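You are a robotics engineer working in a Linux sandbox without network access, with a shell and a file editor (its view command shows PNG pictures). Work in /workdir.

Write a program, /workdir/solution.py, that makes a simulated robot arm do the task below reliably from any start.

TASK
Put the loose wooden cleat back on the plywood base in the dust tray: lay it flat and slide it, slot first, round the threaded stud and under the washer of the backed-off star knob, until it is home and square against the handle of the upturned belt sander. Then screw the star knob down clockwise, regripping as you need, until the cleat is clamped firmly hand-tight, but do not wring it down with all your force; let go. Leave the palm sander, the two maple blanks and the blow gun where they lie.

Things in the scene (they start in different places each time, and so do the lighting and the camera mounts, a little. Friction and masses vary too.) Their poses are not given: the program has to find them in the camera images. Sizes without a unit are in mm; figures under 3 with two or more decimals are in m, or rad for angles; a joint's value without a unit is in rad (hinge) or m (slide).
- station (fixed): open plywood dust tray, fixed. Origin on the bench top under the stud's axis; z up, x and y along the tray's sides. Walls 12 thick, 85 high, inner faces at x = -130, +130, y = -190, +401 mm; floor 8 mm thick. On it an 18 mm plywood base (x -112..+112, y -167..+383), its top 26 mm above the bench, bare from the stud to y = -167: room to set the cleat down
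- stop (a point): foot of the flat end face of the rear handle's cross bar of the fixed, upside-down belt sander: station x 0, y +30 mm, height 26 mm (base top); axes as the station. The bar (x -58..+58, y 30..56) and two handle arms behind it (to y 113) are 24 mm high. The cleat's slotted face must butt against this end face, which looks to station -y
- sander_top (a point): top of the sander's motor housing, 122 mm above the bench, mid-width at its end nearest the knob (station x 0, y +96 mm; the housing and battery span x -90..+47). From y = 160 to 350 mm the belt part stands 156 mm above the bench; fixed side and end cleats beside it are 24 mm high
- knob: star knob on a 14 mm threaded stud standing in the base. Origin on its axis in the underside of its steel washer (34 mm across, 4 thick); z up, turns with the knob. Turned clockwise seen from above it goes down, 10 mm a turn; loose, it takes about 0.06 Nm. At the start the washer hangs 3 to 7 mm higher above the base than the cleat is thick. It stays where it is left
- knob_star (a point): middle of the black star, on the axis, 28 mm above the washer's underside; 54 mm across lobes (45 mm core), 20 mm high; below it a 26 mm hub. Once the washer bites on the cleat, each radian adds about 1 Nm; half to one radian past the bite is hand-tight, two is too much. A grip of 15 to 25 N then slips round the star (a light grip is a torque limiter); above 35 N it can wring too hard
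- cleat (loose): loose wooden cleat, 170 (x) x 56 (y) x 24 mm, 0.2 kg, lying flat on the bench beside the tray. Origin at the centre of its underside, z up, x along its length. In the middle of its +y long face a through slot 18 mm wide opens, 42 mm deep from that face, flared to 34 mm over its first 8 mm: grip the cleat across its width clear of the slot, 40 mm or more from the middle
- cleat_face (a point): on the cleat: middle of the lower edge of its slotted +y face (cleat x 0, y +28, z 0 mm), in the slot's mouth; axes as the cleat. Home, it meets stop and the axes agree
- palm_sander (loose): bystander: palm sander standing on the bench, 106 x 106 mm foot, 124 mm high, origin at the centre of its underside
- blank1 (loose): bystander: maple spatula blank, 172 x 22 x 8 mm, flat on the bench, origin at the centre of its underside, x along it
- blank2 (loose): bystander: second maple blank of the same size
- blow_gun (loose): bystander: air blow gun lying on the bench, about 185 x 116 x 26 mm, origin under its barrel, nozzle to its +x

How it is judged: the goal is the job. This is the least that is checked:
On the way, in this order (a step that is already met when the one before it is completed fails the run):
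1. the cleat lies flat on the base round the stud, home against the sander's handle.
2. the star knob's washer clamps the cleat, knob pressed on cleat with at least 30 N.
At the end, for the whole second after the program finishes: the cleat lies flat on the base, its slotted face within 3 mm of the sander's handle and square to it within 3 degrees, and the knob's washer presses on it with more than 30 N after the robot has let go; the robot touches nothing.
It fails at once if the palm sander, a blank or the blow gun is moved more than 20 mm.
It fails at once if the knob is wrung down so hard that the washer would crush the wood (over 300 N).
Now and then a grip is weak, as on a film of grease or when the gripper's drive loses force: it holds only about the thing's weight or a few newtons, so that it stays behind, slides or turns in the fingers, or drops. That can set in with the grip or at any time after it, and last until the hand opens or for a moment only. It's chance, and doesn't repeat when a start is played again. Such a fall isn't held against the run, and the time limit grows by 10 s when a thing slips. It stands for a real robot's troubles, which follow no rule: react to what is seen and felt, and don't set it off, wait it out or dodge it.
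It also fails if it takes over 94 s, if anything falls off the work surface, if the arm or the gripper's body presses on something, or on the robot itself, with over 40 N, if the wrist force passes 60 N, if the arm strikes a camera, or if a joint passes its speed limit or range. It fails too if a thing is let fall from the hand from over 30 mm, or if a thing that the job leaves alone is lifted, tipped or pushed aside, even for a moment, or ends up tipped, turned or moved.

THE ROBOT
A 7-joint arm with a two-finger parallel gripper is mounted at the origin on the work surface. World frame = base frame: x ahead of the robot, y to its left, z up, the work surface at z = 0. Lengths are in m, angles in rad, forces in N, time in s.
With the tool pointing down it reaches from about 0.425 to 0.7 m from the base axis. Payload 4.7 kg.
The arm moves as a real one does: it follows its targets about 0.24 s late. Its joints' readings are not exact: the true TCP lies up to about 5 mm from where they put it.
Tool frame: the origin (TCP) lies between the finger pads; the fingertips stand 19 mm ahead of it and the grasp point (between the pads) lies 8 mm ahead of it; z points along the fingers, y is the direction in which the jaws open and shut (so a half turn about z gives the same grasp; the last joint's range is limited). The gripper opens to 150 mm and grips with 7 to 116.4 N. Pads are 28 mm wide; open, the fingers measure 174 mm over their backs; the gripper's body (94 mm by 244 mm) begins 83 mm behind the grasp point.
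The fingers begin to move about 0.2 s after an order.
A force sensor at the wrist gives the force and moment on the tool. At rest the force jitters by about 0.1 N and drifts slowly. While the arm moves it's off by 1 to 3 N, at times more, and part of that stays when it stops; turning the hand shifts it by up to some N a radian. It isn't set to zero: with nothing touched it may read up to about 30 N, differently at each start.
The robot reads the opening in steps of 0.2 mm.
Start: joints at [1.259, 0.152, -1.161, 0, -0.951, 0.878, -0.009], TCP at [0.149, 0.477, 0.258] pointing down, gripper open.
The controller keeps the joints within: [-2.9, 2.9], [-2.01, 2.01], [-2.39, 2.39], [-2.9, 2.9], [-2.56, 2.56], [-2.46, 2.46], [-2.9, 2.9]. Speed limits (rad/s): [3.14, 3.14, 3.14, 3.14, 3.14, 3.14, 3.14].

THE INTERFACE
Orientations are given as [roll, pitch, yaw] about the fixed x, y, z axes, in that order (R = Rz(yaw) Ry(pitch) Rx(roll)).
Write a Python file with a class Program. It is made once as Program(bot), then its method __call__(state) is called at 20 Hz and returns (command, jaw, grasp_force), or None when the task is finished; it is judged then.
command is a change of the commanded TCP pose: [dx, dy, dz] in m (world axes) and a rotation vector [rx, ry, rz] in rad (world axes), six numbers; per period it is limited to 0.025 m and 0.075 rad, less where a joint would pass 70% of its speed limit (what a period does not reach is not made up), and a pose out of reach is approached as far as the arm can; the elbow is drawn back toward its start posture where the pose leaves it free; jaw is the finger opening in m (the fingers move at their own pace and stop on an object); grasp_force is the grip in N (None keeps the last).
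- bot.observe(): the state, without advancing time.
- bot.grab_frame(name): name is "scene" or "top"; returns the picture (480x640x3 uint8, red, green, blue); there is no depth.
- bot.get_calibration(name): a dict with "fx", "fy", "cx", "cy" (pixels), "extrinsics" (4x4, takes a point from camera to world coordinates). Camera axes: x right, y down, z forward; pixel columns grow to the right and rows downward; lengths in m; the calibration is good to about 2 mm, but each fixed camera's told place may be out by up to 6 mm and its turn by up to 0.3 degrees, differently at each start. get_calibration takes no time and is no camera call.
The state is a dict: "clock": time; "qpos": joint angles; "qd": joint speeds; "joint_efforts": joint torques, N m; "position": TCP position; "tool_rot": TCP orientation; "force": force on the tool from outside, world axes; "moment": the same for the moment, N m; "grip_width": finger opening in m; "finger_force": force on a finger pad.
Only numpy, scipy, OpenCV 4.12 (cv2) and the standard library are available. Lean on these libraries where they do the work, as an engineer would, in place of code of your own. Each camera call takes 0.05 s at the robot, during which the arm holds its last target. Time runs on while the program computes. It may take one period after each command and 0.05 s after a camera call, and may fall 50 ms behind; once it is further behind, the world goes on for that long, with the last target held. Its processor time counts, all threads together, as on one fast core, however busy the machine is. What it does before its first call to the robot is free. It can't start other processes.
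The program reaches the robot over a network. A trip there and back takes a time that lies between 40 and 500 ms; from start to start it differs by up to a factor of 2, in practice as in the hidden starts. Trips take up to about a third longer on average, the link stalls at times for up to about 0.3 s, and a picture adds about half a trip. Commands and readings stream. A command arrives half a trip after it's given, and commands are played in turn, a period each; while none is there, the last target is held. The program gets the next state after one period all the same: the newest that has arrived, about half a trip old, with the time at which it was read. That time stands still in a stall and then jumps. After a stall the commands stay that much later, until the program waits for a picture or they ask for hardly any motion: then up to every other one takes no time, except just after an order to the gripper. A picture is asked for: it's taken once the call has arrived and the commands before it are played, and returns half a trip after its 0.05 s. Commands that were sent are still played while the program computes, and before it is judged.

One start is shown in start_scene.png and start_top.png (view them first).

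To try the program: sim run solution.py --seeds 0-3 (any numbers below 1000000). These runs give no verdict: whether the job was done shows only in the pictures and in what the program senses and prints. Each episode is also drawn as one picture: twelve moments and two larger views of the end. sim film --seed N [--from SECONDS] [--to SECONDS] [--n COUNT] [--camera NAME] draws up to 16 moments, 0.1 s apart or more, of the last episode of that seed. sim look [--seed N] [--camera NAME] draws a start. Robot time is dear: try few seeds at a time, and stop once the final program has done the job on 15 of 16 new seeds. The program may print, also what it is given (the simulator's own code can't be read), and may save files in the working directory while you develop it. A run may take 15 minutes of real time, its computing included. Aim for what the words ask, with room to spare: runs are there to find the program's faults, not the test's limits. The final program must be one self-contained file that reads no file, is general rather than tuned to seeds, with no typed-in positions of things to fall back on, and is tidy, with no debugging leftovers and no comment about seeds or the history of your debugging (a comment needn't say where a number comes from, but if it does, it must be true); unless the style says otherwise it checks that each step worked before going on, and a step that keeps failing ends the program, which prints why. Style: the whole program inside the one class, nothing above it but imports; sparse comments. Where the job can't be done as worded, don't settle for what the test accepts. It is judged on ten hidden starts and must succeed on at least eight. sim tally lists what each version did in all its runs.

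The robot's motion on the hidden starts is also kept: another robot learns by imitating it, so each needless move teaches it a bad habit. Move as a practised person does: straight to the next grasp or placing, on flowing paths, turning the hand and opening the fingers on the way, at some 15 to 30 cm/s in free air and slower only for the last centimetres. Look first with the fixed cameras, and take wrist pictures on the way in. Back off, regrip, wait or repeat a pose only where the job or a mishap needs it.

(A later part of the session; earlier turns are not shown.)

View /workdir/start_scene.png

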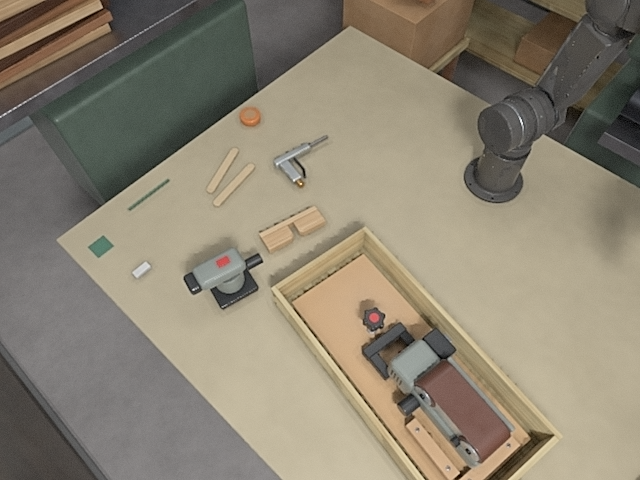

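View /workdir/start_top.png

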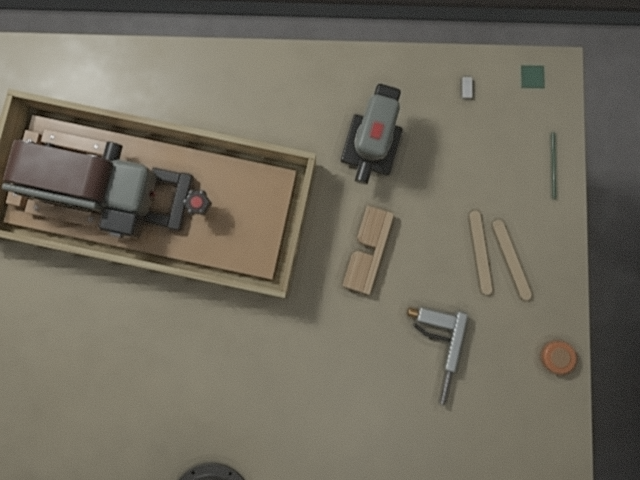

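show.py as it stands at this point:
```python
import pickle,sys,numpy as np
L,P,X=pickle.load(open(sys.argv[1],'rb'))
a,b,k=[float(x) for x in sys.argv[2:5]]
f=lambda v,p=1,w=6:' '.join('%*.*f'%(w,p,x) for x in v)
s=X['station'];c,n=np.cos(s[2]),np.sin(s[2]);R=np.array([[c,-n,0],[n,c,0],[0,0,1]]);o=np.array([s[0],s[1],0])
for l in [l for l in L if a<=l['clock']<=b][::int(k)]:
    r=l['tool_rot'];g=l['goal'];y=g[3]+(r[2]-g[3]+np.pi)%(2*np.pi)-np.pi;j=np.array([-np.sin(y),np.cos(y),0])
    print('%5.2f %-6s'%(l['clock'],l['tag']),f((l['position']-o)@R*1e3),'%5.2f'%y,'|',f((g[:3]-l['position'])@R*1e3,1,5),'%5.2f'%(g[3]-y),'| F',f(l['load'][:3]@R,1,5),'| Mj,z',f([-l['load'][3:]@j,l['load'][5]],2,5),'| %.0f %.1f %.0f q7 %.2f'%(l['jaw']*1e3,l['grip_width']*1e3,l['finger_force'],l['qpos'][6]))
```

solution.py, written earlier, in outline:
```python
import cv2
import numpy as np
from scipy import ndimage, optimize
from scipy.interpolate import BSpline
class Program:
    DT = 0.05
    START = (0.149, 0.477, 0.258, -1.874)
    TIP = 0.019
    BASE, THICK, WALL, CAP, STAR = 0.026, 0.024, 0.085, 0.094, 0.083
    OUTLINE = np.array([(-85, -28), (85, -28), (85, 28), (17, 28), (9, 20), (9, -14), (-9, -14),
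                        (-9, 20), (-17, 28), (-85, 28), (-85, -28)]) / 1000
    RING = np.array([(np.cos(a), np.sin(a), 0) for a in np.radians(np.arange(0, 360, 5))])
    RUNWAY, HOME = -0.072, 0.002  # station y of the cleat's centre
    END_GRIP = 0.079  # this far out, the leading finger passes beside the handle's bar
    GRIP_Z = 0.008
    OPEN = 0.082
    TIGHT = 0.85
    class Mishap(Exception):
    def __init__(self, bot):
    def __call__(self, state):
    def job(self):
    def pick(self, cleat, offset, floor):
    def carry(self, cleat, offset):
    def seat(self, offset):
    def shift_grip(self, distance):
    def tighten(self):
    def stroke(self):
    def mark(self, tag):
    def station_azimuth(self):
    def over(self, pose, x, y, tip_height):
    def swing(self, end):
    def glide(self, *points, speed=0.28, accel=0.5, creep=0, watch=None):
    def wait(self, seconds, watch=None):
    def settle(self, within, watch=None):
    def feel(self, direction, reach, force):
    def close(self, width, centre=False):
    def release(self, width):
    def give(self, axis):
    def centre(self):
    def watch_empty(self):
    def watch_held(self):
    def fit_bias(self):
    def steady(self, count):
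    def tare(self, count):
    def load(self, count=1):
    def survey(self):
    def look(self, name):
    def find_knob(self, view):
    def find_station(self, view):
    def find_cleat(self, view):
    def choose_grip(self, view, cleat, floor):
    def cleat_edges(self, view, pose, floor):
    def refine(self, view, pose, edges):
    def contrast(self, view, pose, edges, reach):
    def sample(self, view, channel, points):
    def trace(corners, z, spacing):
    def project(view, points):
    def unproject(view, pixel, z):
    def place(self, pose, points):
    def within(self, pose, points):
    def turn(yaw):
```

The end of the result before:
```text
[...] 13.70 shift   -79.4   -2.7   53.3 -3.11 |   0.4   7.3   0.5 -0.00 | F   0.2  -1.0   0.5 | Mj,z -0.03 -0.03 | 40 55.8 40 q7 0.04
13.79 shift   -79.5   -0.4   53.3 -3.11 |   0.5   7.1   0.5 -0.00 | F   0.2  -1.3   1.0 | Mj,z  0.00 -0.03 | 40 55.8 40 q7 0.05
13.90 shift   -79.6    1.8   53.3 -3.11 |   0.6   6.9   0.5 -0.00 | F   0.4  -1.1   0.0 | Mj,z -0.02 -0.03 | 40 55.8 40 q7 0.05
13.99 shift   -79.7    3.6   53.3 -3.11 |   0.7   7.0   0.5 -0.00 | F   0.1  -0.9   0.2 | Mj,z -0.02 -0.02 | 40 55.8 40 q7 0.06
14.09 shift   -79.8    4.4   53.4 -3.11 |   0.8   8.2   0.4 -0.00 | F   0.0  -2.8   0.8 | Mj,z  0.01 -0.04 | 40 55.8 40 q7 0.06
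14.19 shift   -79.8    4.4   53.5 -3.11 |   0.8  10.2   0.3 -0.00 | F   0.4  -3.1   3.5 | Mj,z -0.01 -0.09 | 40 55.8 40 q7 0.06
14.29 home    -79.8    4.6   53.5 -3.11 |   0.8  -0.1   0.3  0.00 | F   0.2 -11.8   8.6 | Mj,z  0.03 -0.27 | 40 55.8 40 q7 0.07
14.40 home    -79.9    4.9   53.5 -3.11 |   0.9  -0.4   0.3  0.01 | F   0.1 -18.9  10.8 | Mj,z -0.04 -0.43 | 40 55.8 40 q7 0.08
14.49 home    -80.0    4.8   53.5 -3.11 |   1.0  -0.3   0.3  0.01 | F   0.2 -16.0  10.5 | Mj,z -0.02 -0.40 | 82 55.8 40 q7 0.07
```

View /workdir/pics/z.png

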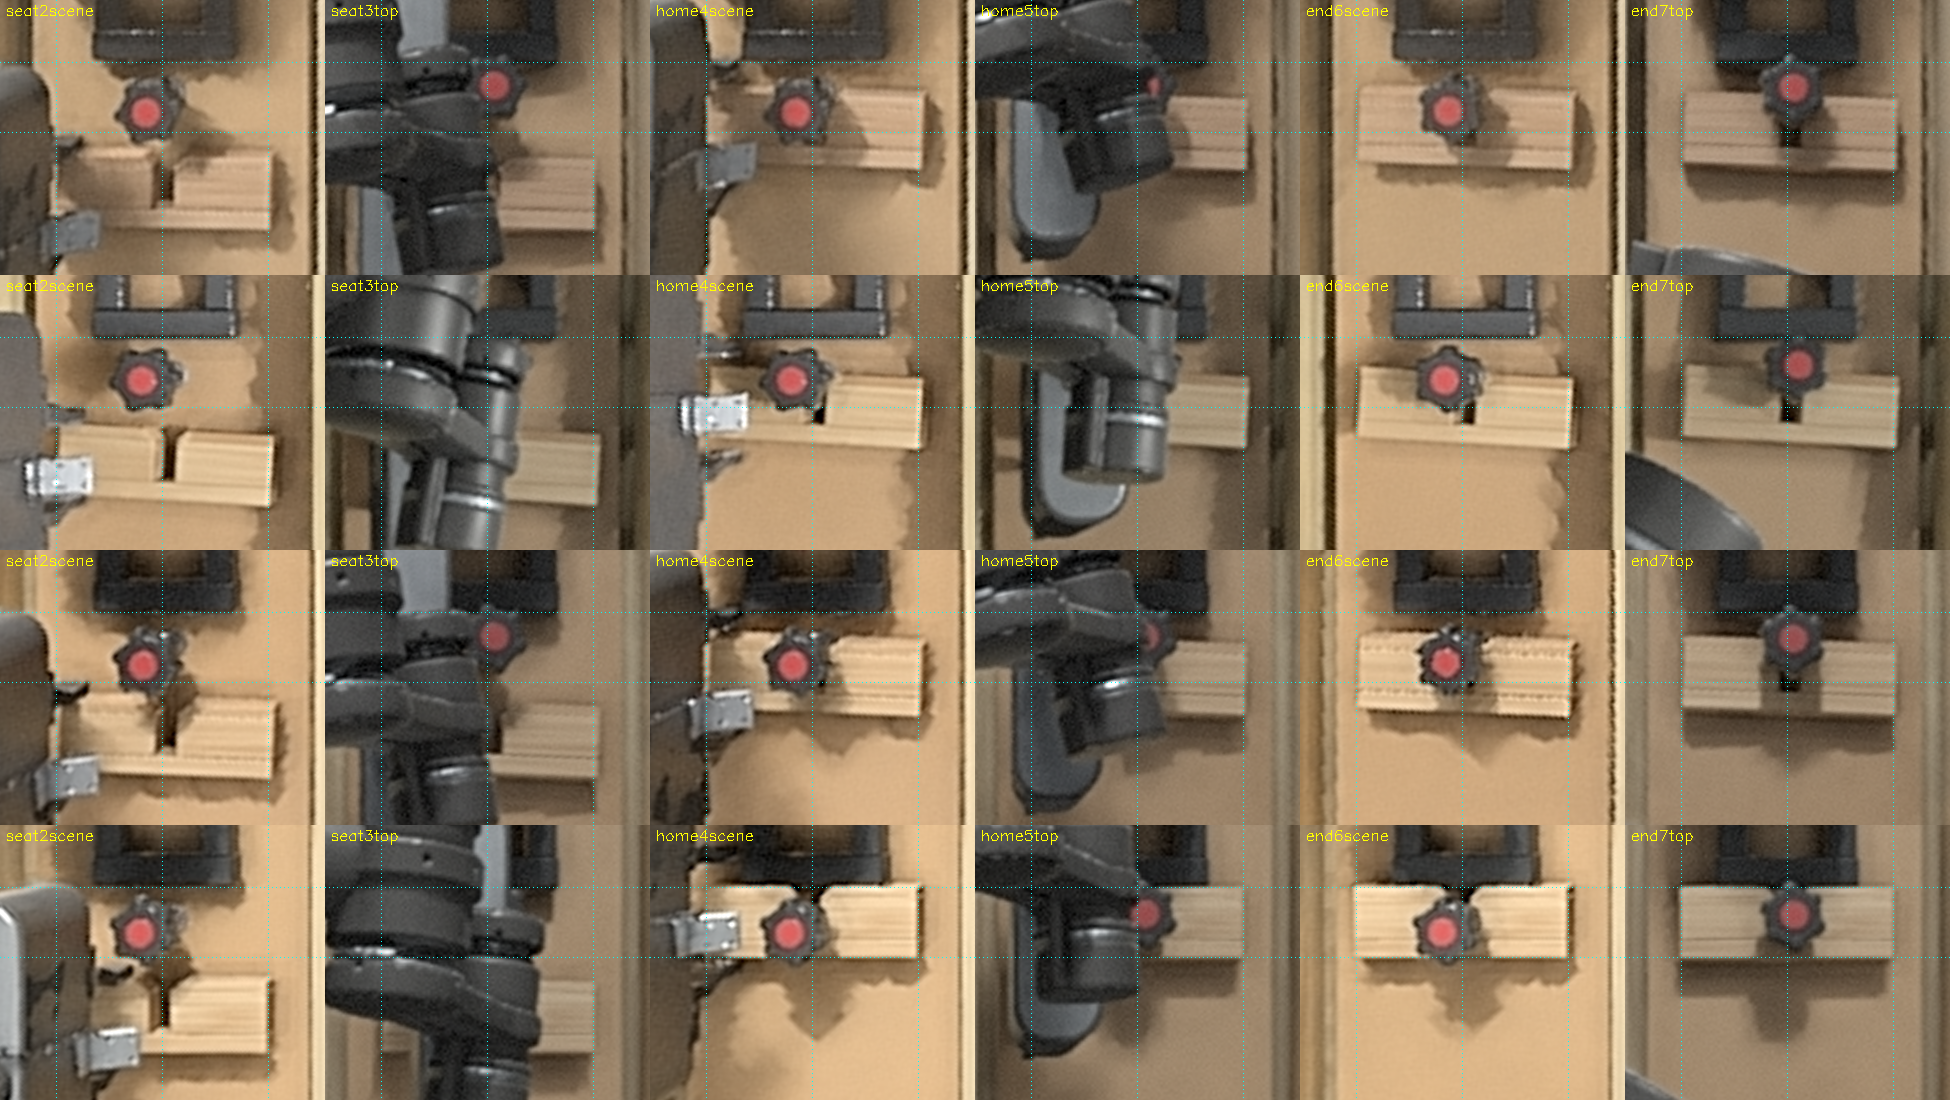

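```bash
cd /workdir; cat > off.py <<'E'
import pickle,numpy as np,cv2,importlib,solution
from solution import Program
class FB:
    def grab_frame(s,n): return s.im
    def get_calibration(s,n): return s.c
def mk(X):
    b=FB();p=Program(b);p.station=X['station'];p.shift=X['shift']
    def view(k,v):
        b.im,b.c=v[0],v[1];return p.look(k[1])
    return p,view
E
cat > t6.py <<'E'
from off import *
import sys,time
np.set_printoptions(precision=1,suppress=True,linewidth=200)
def smap(p,v,pose,floor,reach=.0015):
    pts,nr=p.cleat_edges(v,pose,floor)
    d=np.arange(-12,12.1,1)*.001
    off=np.stack([*np.meshgrid(d,d),np.zeros((len(d),len(d)))],-1)@p.turn(pose[2]).T
    sides=p.place(pose,[pts+reach*nr,pts-reach*nr])[:,None,None]+off[None,:,:,None]
    l,r=p.sample(v,'light',sides),p.sample(v,'red',sides)
    st=np.hypot(l[0]-l[1],3*(r[0]-r[1]))
    ok=(r.min(0)>.07)&(r.max(0)<.4)
    return np.sum(ok*st/(st+.25),-1),d
T=[]
for f in sys.argv[1:]:
    L,P,X=pickle.load(open(f,'rb'));p,view=mk(X);s=p.station;row=[]
    for k,val in P.items():
        if k[0]=='start':continue
        v=view(k,val);st=val[2]
        if k[0][:3]!='end':
            yaw=st['tool_rot'][2]+np.pi;yaw=s[2]+p.wrap(yaw-s[2])
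            o=.042 if (k[0][:4]=='seat' and '3541' in f) else .079
            c=np.array([*p.place([*st['position'][:2],yaw],[o,0,0])[:2],yaw])
        m,d=smap(p,v,c,.0265)
        i,j=np.unravel_index(m.argmax(),m.shape)
        q=p.place(c,[d[j],d[i],0]);r,sc=p.refine(v,np.array([*q[:2],c[2]]),p.cleat_edges(v,c,.0265))
        print(k,'hand',p.within(s,[*c[:2],0])[:2]*1e3,'grid',p.within(s,q)[:2]*1e3,'%.0f'%m.max(),'refined',p.within(s,[*r[:2],0])[:2]*1e3,'%.1f'%np.degrees(r[2]-s[2]))
        row.append(cv2.resize(((m-m.min())/np.ptp(m)*255).astype(np.uint8)[::-1],None,fx=8,fy=8,interpolation=0))
    T.append(np.hstack(row));print()
cv2.imwrite('pics/z.png',np.vstack(T))
E
python3 t6.py data/r_18071367.pkl data/r_18073604.pkl data/r_18075444.pkl data/r_18073541.pkl
```

View /workdir/pics/z.png

```text
('seat2', 'scene') hand [  0.2 -70.8] grid [  0.2 -73.8] 91 refined [ -0.1 -73.2] -1.1
('seat3', 'top') hand [  0.2 -70.8] grid [  1.2 -73.8] 53 refined [  0.8 -74. ] -0.0
('home4', 'scene') hand [  2.8 -21.9] grid [  0.8 -23.9] 79 refined [  0.8 -23.2] -1.9
('home5', 'top') hand [  2.8 -21.9] grid [  2.8 -24.9] 44 refined [  2.1 -26.9] 1.2
('end6', 'scene') hand [  2.8 -21.9] grid [  1.8 -23.9] 85 refined [  1.8 -23.7] -1.8
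('end7', 'top') hand [  2.8 -21.9] grid [  1.8 -24.9] 102 refined [  2.3 -23.4] -2.3

('seat2', 'scene') hand [ -0.5 -71.7] grid [  2.5 -69.7] 72 refined [  2.1 -71.4] -3.4
('seat3', 'top') hand [ -0.5 -71.7] grid [ -7.5 -73.7] 46 refined [ -6.5 -73.5] 0.0
('home4', 'scene') hand [  3.2 -26.7] grid [  3.2 -28.7] 63 refined [  2.4 -25.6] -3.7
('home5', 'top') hand [  3.2 -26.7] grid [ -5.8 -27.8] 47 refined [ -6.9 -31. ] 3.0
('end6', 'scene') hand [  3.2 -26.7] grid [  3.2 -24.7] 66 refined [  2.1 -25.7] -3.5
('end7', 'top') hand [  3.2 -26.7] grid [  3.2 -23.7] 97 refined [  2.8 -25.5] -3.4

('seat2', 'scene') hand [  0.  -71.4] grid [  3.  -71.4] 100 refined [  3.3 -71.4] -2.7
('seat3', 'top') hand [  0.  -71.4] grid [  4.  -71.4] 55 refined [  3.  -70.4] -1.5
('home4', 'scene') hand [  2.6 -21.6] grid [  2.6 -20.6] 93 refined [  2.8 -20.8] -2.0
('home5', 'top') hand [  2.6 -21.6] grid [  1.6 -21.6] 43 refined [  1.3 -17.5] -4.1
('end6', 'scene') hand [  2.6 -21.6] grid [  1.6 -20.6] 97 refined [  1.8 -20.6] -2.1
('end7', 'top') hand [  2.6 -21.6] grid [  1.6 -18.6] 93 refined [  1.5 -19.5] -2.4

('seat2', 'scene') hand [ -0.2 -71.8] grid [ -2.2 -72.8] 94 refined [ -2.3 -73.9] 0.9
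('seat3', 'top') hand [ -0.2 -71.8] grid [ -0.2 -73.8] 32 refined [ -0.8 -77.3] 3.3
('home4', 'scene') hand [-1.8 10.8] grid [-1.7  3.8] 98 refined [-2.2  3.6] -0.0
('home5', 'top') hand [-1.8 10.8] grid [0.3 2.8] 47 refined [0.9 1.1] 2.4
('end6', 'scene') hand [-1.8 10.8] grid [-1.7  3.8] 100 refined [-1.7  3.7] 0.2
('end7', 'top') hand [-1.8 10.8] grid [-0.7  3.8] 104 refined [-0.9  3.5] 0.1
```

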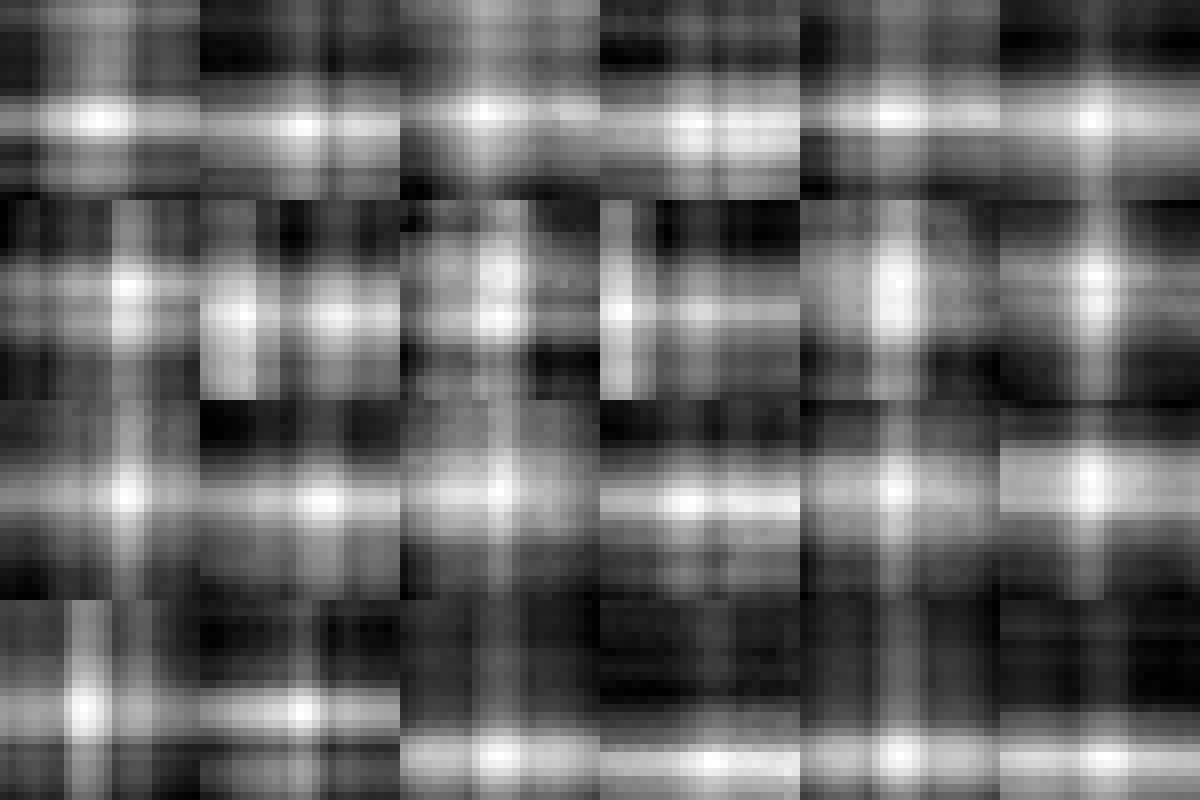

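```bash
cd /workdir; cat > t7.py <<'E'
from off import *
np.set_printoptions(precision=1,suppress=True,linewidth=200)
L,P=pickle.load(open('data/exp0.pkl','rb'))
station,c,st=P.pop('poses')
p,view=mk(dict(station=station,shift={n:np.array([*(station-q)[:2],0]) for n,q in zip(('top','scene'),st)}))
for k,val in P.items():
    v=view(k,val);h=val[2]
    if k[0] in('start','above','close'): ref,g,fl=c,c,0
    else: ref=station;g=np.array([*p.place(station,[0,-.073,0])[:2],station[2]]);fl=.026+(.01 if k[0]=='over' else 0)
    pts,nr=p.cleat_edges(v,g,fl);m=pts[:,0]>(-.03 if k[1]=='scene' else .02)
    r,sc=p.refine(v,g,(pts[m],nr[m]));print(k,p.within(ref,[*r[:2],0])[:2]*1e3,'%.1f %.2f'%(np.degrees(r[2]-ref[2]),sc))
E
python3 t7.py; python3 show.py data/r_18073604.pkl 5.6 8.6 1
```

```text
('start', 'top') [-0.2  0.3] -0.3 0.54
('start', 'scene') [ 0.9 -0.1] 0.2 0.40
('above', 'top') [-0.4  0.5] -0.5 0.54
('above', 'scene') [ 1.  -0.2] 0.2 0.40
('close', 'top') [0.3 2. ] -2.2 0.54
('close', 'scene') [1.8 1.1] -1.1 0.41
('over', 'top') [  0.6 -72.3] -0.0 0.49
('over', 'scene') [  0.6 -70.8] -0.7 0.47
('down', 'top') [  1.5 -71.5] -0.7 0.51
('down', 'scene') [  0.5 -70.8] -1.4 0.45
('up', 'top') [  2.3 -69.9] -2.0 0.46
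('up', 'scene') [  1.  -70.7] -1.6 0.46
('wound', 'top') [  2.1 -75.8] 2.0 0.46
('wound', 'scene') [  1.  -70.7] -1.6 0.46
 5.61 pick   -238.6 -404.6   34.0 -3.23 |   2.0   2.4  -7.0  0.01 | F   0.0   0.0   0.0 | Mj,z  0.00  0.00 | 82 82.0 0 q7 -0.61
 5.66 pick   -238.1 -404.1   31.8 -3.23 |   1.5   2.0  -4.8  0.00 | F   0.0   0.0   0.0 | Mj,z  0.00  0.00 | 82 82.0 0 q7 -0.61
 5.71 pick   -237.6 -403.7   30.3 -3.23 |   1.1   1.6  -3.3  0.00 | F   0.0   0.0   0.0 | Mj,z  0.00  0.00 | 40 82.0 0 q7 -0.61
 5.76 pick   -237.3 -403.4   29.2 -3.23 |   0.7   1.3  -2.2  0.00 | F   0.0   0.0   0.0 | Mj,z  0.00  0.00 | 40 82.0 0 q7 -0.61
 5.81 pick   -237.0 -403.1   28.4 -3.23 |   0.5   1.0  -1.4  0.00 | F   0.0   0.0   0.0 | Mj,z  0.00  0.00 | 40 82.0 0 q7 -0.61
 5.86 pick   -236.9 -402.9   27.9 -3.23 |   0.3   0.8  -0.9  0.00 | F   0.0   0.0   0.0 | Mj,z  0.00  0.00 | 40 82.0 0 q7 -0.61
 5.90 pick   -236.8 -402.8   27.6 -3.23 |   0.2   0.6  -0.6 -0.00 | F  -0.1   0.2   0.0 | Mj,z  0.00  0.00 | 40 82.0 0 q7 -0.61
 5.94 pick   -236.7 -402.7   27.4 -3.23 |   0.2   0.5  -0.4 -0.00 | F  -0.1   0.1   0.0 | Mj,z -0.00  0.01 | 40 82.0 0 q7 -0.61
 6.01 pick   -236.7 -402.5   27.1 -3.23 |   0.1   0.4  -0.1 -0.00 | F  -0.1   0.1   0.2 | Mj,z -0.00  0.00 | 40 81.7 0 q7 -0.61
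 6.06 pick   -236.7 -402.4   26.9 -3.23 |   0.1   0.3   0.1 -0.00 | F  -0.6  -0.7   0.3 | Mj,z  0.06  0.01 | 40 76.0 0 q7 -0.61
 6.11 pick   -236.5 -402.3   26.8 -3.23 |  -0.1   0.2   0.2 -0.00 | F  -0.2   0.0   0.2 | Mj,z  0.03 -0.00 | 40 66.8 0 q7 -0.61
 6.15 pick   -236.4 -402.3   26.8 -3.23 |  -0.2   0.1   0.2 -0.00 | F  -0.2  -0.3   0.2 | Mj,z  0.04  0.02 | 40 58.1 0 q7 -0.61
 6.20 pick   -236.3 -402.2   26.8 -3.23 |  -0.3   0.0   0.2 -0.00 | F  -0.3   0.1   0.9 | Mj,z  0.07 -0.02 | 40 56.1 40 q7 -0.61
 6.26 pick   -236.3 -402.1   26.8 -3.23 |  -0.2   0.0   0.2 -0.00 | F  -0.6   0.1   1.3 | Mj,z  0.10  0.01 | 40 56.1 40 q7 -0.61
 6.31 carry  -236.3 -402.2   26.8 -3.23 |  -0.3   0.0   1.2 -0.00 | F  -0.4   0.2   1.7 | Mj,z  0.07  0.02 | 40 56.1 40 q7 -0.61
 6.35 carry  -236.3 -402.1   26.8 -3.23 |  -0.3   0.0   3.0 -0.00 | F  -0.6   0.1   1.7 | Mj,z  0.10  0.01 | 40 56.1 40 q7 -0.61
 6.41 carry  -236.3 -402.1   26.8 -3.23 |  -0.3   0.0   4.7 -0.00 | F  -0.6   0.1   2.1 | Mj,z  0.10 -0.01 | 40 56.1 40 q7 -0.61
 6.46 carry  -236.3 -402.1   26.8 -3.23 |  -0.3   0.0   6.5 -0.00 | F  -0.7   0.3   2.3 | Mj,z  0.10  0.01 | 40 56.1 40 q7 -0.61
 6.51 carry  -236.3 -402.2   26.8 -3.23 |  -0.3   0.1   8.2 -0.00 | F  -0.4   0.2   2.3 | Mj,z  0.09  0.01 | 40 56.1 40 q7 -0.61
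 6.56 carry  -236.3 -402.1   26.8 -3.23 |  -0.3   0.1   9.9 -0.00 | F  -0.5   0.1   2.3 | Mj,z  0.10 -0.00 | 40 56.1 40 q7 -0.61
 6.61 carry  -236.3 -402.1   26.8 -3.23 |  -0.4   0.1  11.7 -0.00 | F  -0.5   0.2   2.2 | Mj,z  0.11 -0.00 | 40 56.1 40 q7 -0.61
 6.66 carry  -236.3 -402.2   26.8 -3.23 |  -0.4   0.2  14.5 -0.00 | F  -0.6   0.2   2.2 | Mj,z  0.09  0.01 | 40 56.1 40 q7 -0.61
 6.71 carry  -236.3 -402.1   26.8 -3.23 |  -0.5   0.3  18.2 -0.00 | F  -0.3  -0.3   2.0 | Mj,z -0.01  0.01 | 40 56.1 40 q7 -0.61
 6.75 carry  -236.4 -402.0   26.8 -3.23 |  -0.6   0.3  22.9 -0.00 | F   1.1  -1.0   1.2 | Mj,z -0.23 -0.04 | 40 56.1 40 q7 -0.61
 6.81 carry  -237.4 -400.8   27.0 -3.23 |   0.2  -0.5  28.5 -0.00 | F   0.6  -0.5  -2.2 | Mj,z -0.18 -0.03 | 40 56.1 40 q7 -0.61
 6.86 carry  -238.8 -399.0   27.7 -3.23 |   1.2  -1.8  34.4 -0.00 | F  -0.2   0.8  -2.2 | Mj,z  0.01 -0.01 | 40 56.1 40 q7 -0.61
 6.91 carry  -239.4 -397.9   29.7 -3.23 |   1.2  -2.2  40.2 -0.00 | F  -0.7   0.3  -3.2 | Mj,z  0.10 -0.01 | 40 56.1 40 q7 -0.61
 6.95 carry  -239.7 -397.4   32.4 -3.23 |   0.6  -1.7  46.2 -0.00 | F  -0.6   0.4  -3.0 | Mj,z  0.18  0.00 | 40 56.1 40 q7 -0.61
 7.01 carry  -240.3 -396.8   37.0 -3.23 |   0.0  -1.0  51.1 -0.00 | F  -0.6  -0.1  -3.2 | Mj,z  0.18  0.00 | 40 56.1 40 q7 -0.61
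 7.06 carry  -240.2 -396.9   41.7 -3.23 |  -1.8   1.1  56.8 -0.00 | F  -0.2   0.5  -3.6 | Mj,z  0.24  0.00 | 40 56.1 40 q7 -0.61
 7.11 carry  -239.3 -397.9   47.2 -3.23 |  -4.8   4.7  62.6 -0.00 | F   0.2   1.1  -2.6 | Mj,z  0.14 -0.01 | 40 56.1 40 q7 -0.61
 7.16 carry  -238.8 -398.5   53.6 -3.23 |  -7.1  10.0  67.6  0.00 | F  -0.0   1.4  -2.7 | Mj,z  0.14  0.00 | 40 56.1 40 q7 -0.61
 7.21 carry  -238.7 -398.6   60.6 -3.23 |  -6.0  18.3  69.7  0.01 | F  -0.1  -0.1  -3.8 | Mj,z  0.14  0.01 | 40 56.1 40 q7 -0.61
 7.25 carry  -239.0 -398.3   66.9 -3.23 |  -2.4  28.3  69.6  0.01 | F   0.2  -0.8  -3.3 | Mj,z  0.17  0.00 | 40 56.1 40 q7 -0.61
 7.31 carry  -239.7 -397.4   76.7 -3.23 |   2.7  38.1  63.9  0.02 | F  -0.5  -1.2  -3.0 | Mj,z  0.15  0.01 | 40 56.1 40 q7 -0.61
 7.36 carry  -240.8 -396.2   86.0 -3.23 |   8.8  47.8  57.4  0.03 | F  -1.4  -0.2  -2.2 | Mj,z  0.15 -0.00 | 40 56.1 40 q7 -0.61
 7.41 carry  -242.1 -394.4   95.9 -3.23 |  15.6  57.0  49.2  0.04 | F  -1.4  -2.5  -2.2 | Mj,z  0.23 -0.04 | 40 56.1 40 q7 -0.61
 7.46 carry  -242.5 -390.9  105.9 -3.23 |  21.7  64.5  40.4  0.05 | F  -0.2  -1.9  -0.2 | Mj,z  0.25 -0.02 | 40 56.1 40 q7 -0.60
 7.51 carry  -241.9 -385.7  115.1 -3.22 |  26.9  70.1  31.7  0.05 | F  -1.1  -2.5  -0.5 | Mj,z  0.23 -0.01 | 40 56.1 40 q7 -0.60
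 7.56 carry  -240.3 -378.8  123.0 -3.22 |  31.4  74.1  24.0  0.06 | F  -1.7  -1.5  -1.8 | Mj,z  0.23 -0.02 | 40 56.1 40 q7 -0.59
 7.59 carry  -238.7 -373.5  127.6 -3.22 |  35.8  79.5  19.4  0.06 | F  -1.9  -0.4  -2.5 | Mj,z  0.33 -0.01 | 40 56.1 40 q7 -0.59
 7.65 carry  -234.1 -364.0  135.4 -3.21 |  37.2  80.8  11.6  0.06 | F  -2.0  -1.1  -1.7 | Mj,z  0.33 -0.01 | 40 56.1 40 q7 -0.58
 7.70 carry  -228.5 -356.0  141.7 -3.20 |  37.6  83.7   5.3  0.07 | F  -0.9  -1.5  -0.1 | Mj,z  0.21  0.00 | 40 56.1 40 q7 -0.56
 7.76 carry  -221.9 -345.4  146.7 -3.19 |  37.0  83.8   0.3  0.07 | F   0.1  -3.2   1.7 | Mj,z  0.12 -0.02 | 40 56.1 40 q7 -0.55
 7.81 carry  -216.9 -334.8  148.8 -3.18 |  38.1  84.0  -1.8  0.07 | F  -1.0   0.7   0.1 | Mj,z  0.24 -0.00 | 40 56.1 40 q7 -0.54
 7.86 carry  -211.8 -323.8  150.1 -3.17 |  39.0  83.8  -3.1  0.07 | F  -1.3   0.8  -2.7 | Mj,z  0.26  0.01 | 40 56.1 40 q7 -0.52
 7.91 carry  -206.4 -313.0  151.1 -3.16 |  39.6  83.8  -4.1  0.07 | F  -0.7  -0.5  -0.8 | Mj,z  0.22 -0.00 | 40 56.1 40 q7 -0.51
 7.96 carry  -200.9 -302.0  151.8 -3.15 |  40.1  83.6  -4.8  0.07 | F   1.1   1.1  -1.1 | Mj,z  0.22  0.00 | 40 56.1 40 q7 -0.49
 8.01 carry  -195.3 -291.0  152.2 -3.15 |  40.6  83.4  -5.2  0.07 | F  -1.1   1.0  -1.0 | Mj,z  0.23 -0.01 | 40 56.1 40 q7 -0.47
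 8.06 carry  -189.7 -280.0  152.5 -3.14 |  41.0  83.1  -5.5  0.07 | F  -0.9   2.4  -2.3 | Mj,z  0.22 -0.01 | 40 56.1 40 q7 -0.46
 8.11 carry  -184.0 -269.0  152.7 -3.13 |  41.3  83.0  -5.7  0.07 | F  -0.1   0.5  -1.7 | Mj,z  0.22  0.00 | 40 56.1 40 q7 -0.44
 8.16 carry  -178.2 -258.1  152.8 -3.12 |  41.5  82.8  -5.8  0.07 | F   0.9  -1.0  -2.5 | Mj,z  0.22 -0.01 | 40 56.1 40 q7 -0.43
 8.20 carry  -173.3 -249.0  152.9 -3.11 |  42.6  84.5  -5.9  0.07 | F   0.4   1.7  -3.2 | Mj,z  0.22  0.00 | 40 56.1 40 q7 -0.41
 8.26 carry  -166.3 -236.3  152.9 -3.10 |  41.7  82.7  -5.9  0.07 | F  -0.6  -0.3  -2.4 | Mj,z  0.22  0.00 | 40 56.1 40 q7 -0.39
 8.31 carry  -160.3 -225.5  153.0 -3.09 |  41.7  82.7  -6.2  0.07 | F  -0.9   1.2  -1.4 | Mj,z  0.18 -0.00 | 40 56.1 40 q7 -0.38
 8.35 carry  -155.5 -216.4  153.0 -3.08 |  42.9  84.3  -7.3  0.07 | F  -0.5   0.2  -2.3 | Mj,z  0.18 -0.00 | 40 56.1 40 q7 -0.36
 8.41 carry  -149.1 -203.5  153.0 -3.07 |  42.4  81.9  -9.8  0.07 | F   1.5  -1.2  -1.3 | Mj,z  0.18  0.00 | 40 56.1 40 q7 -0.34
 8.46 carry  -143.9 -192.2  153.0 -3.06 |  43.0  80.9 -13.7  0.07 | F   0.2  -0.1  -2.5 | Mj,z  0.24 -0.00 | 40 56.1 40 q7 -0.33
 8.51 carry  -139.0 -181.0  152.2 -3.05 |  43.3  79.3 -18.8  0.07 | F   1.1  -0.6  -2.2 | Mj,z  0.10  0.00 | 40 56.1 40 q7 -0.31
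 8.56 carry  -134.4 -169.7  150.9 -3.04 |  43.5  76.5 -25.2  0.06 | F  -1.0   1.0  -3.5 | Mj,z  0.31  0.01 | 40 56.1 40 q7 -0.29
```

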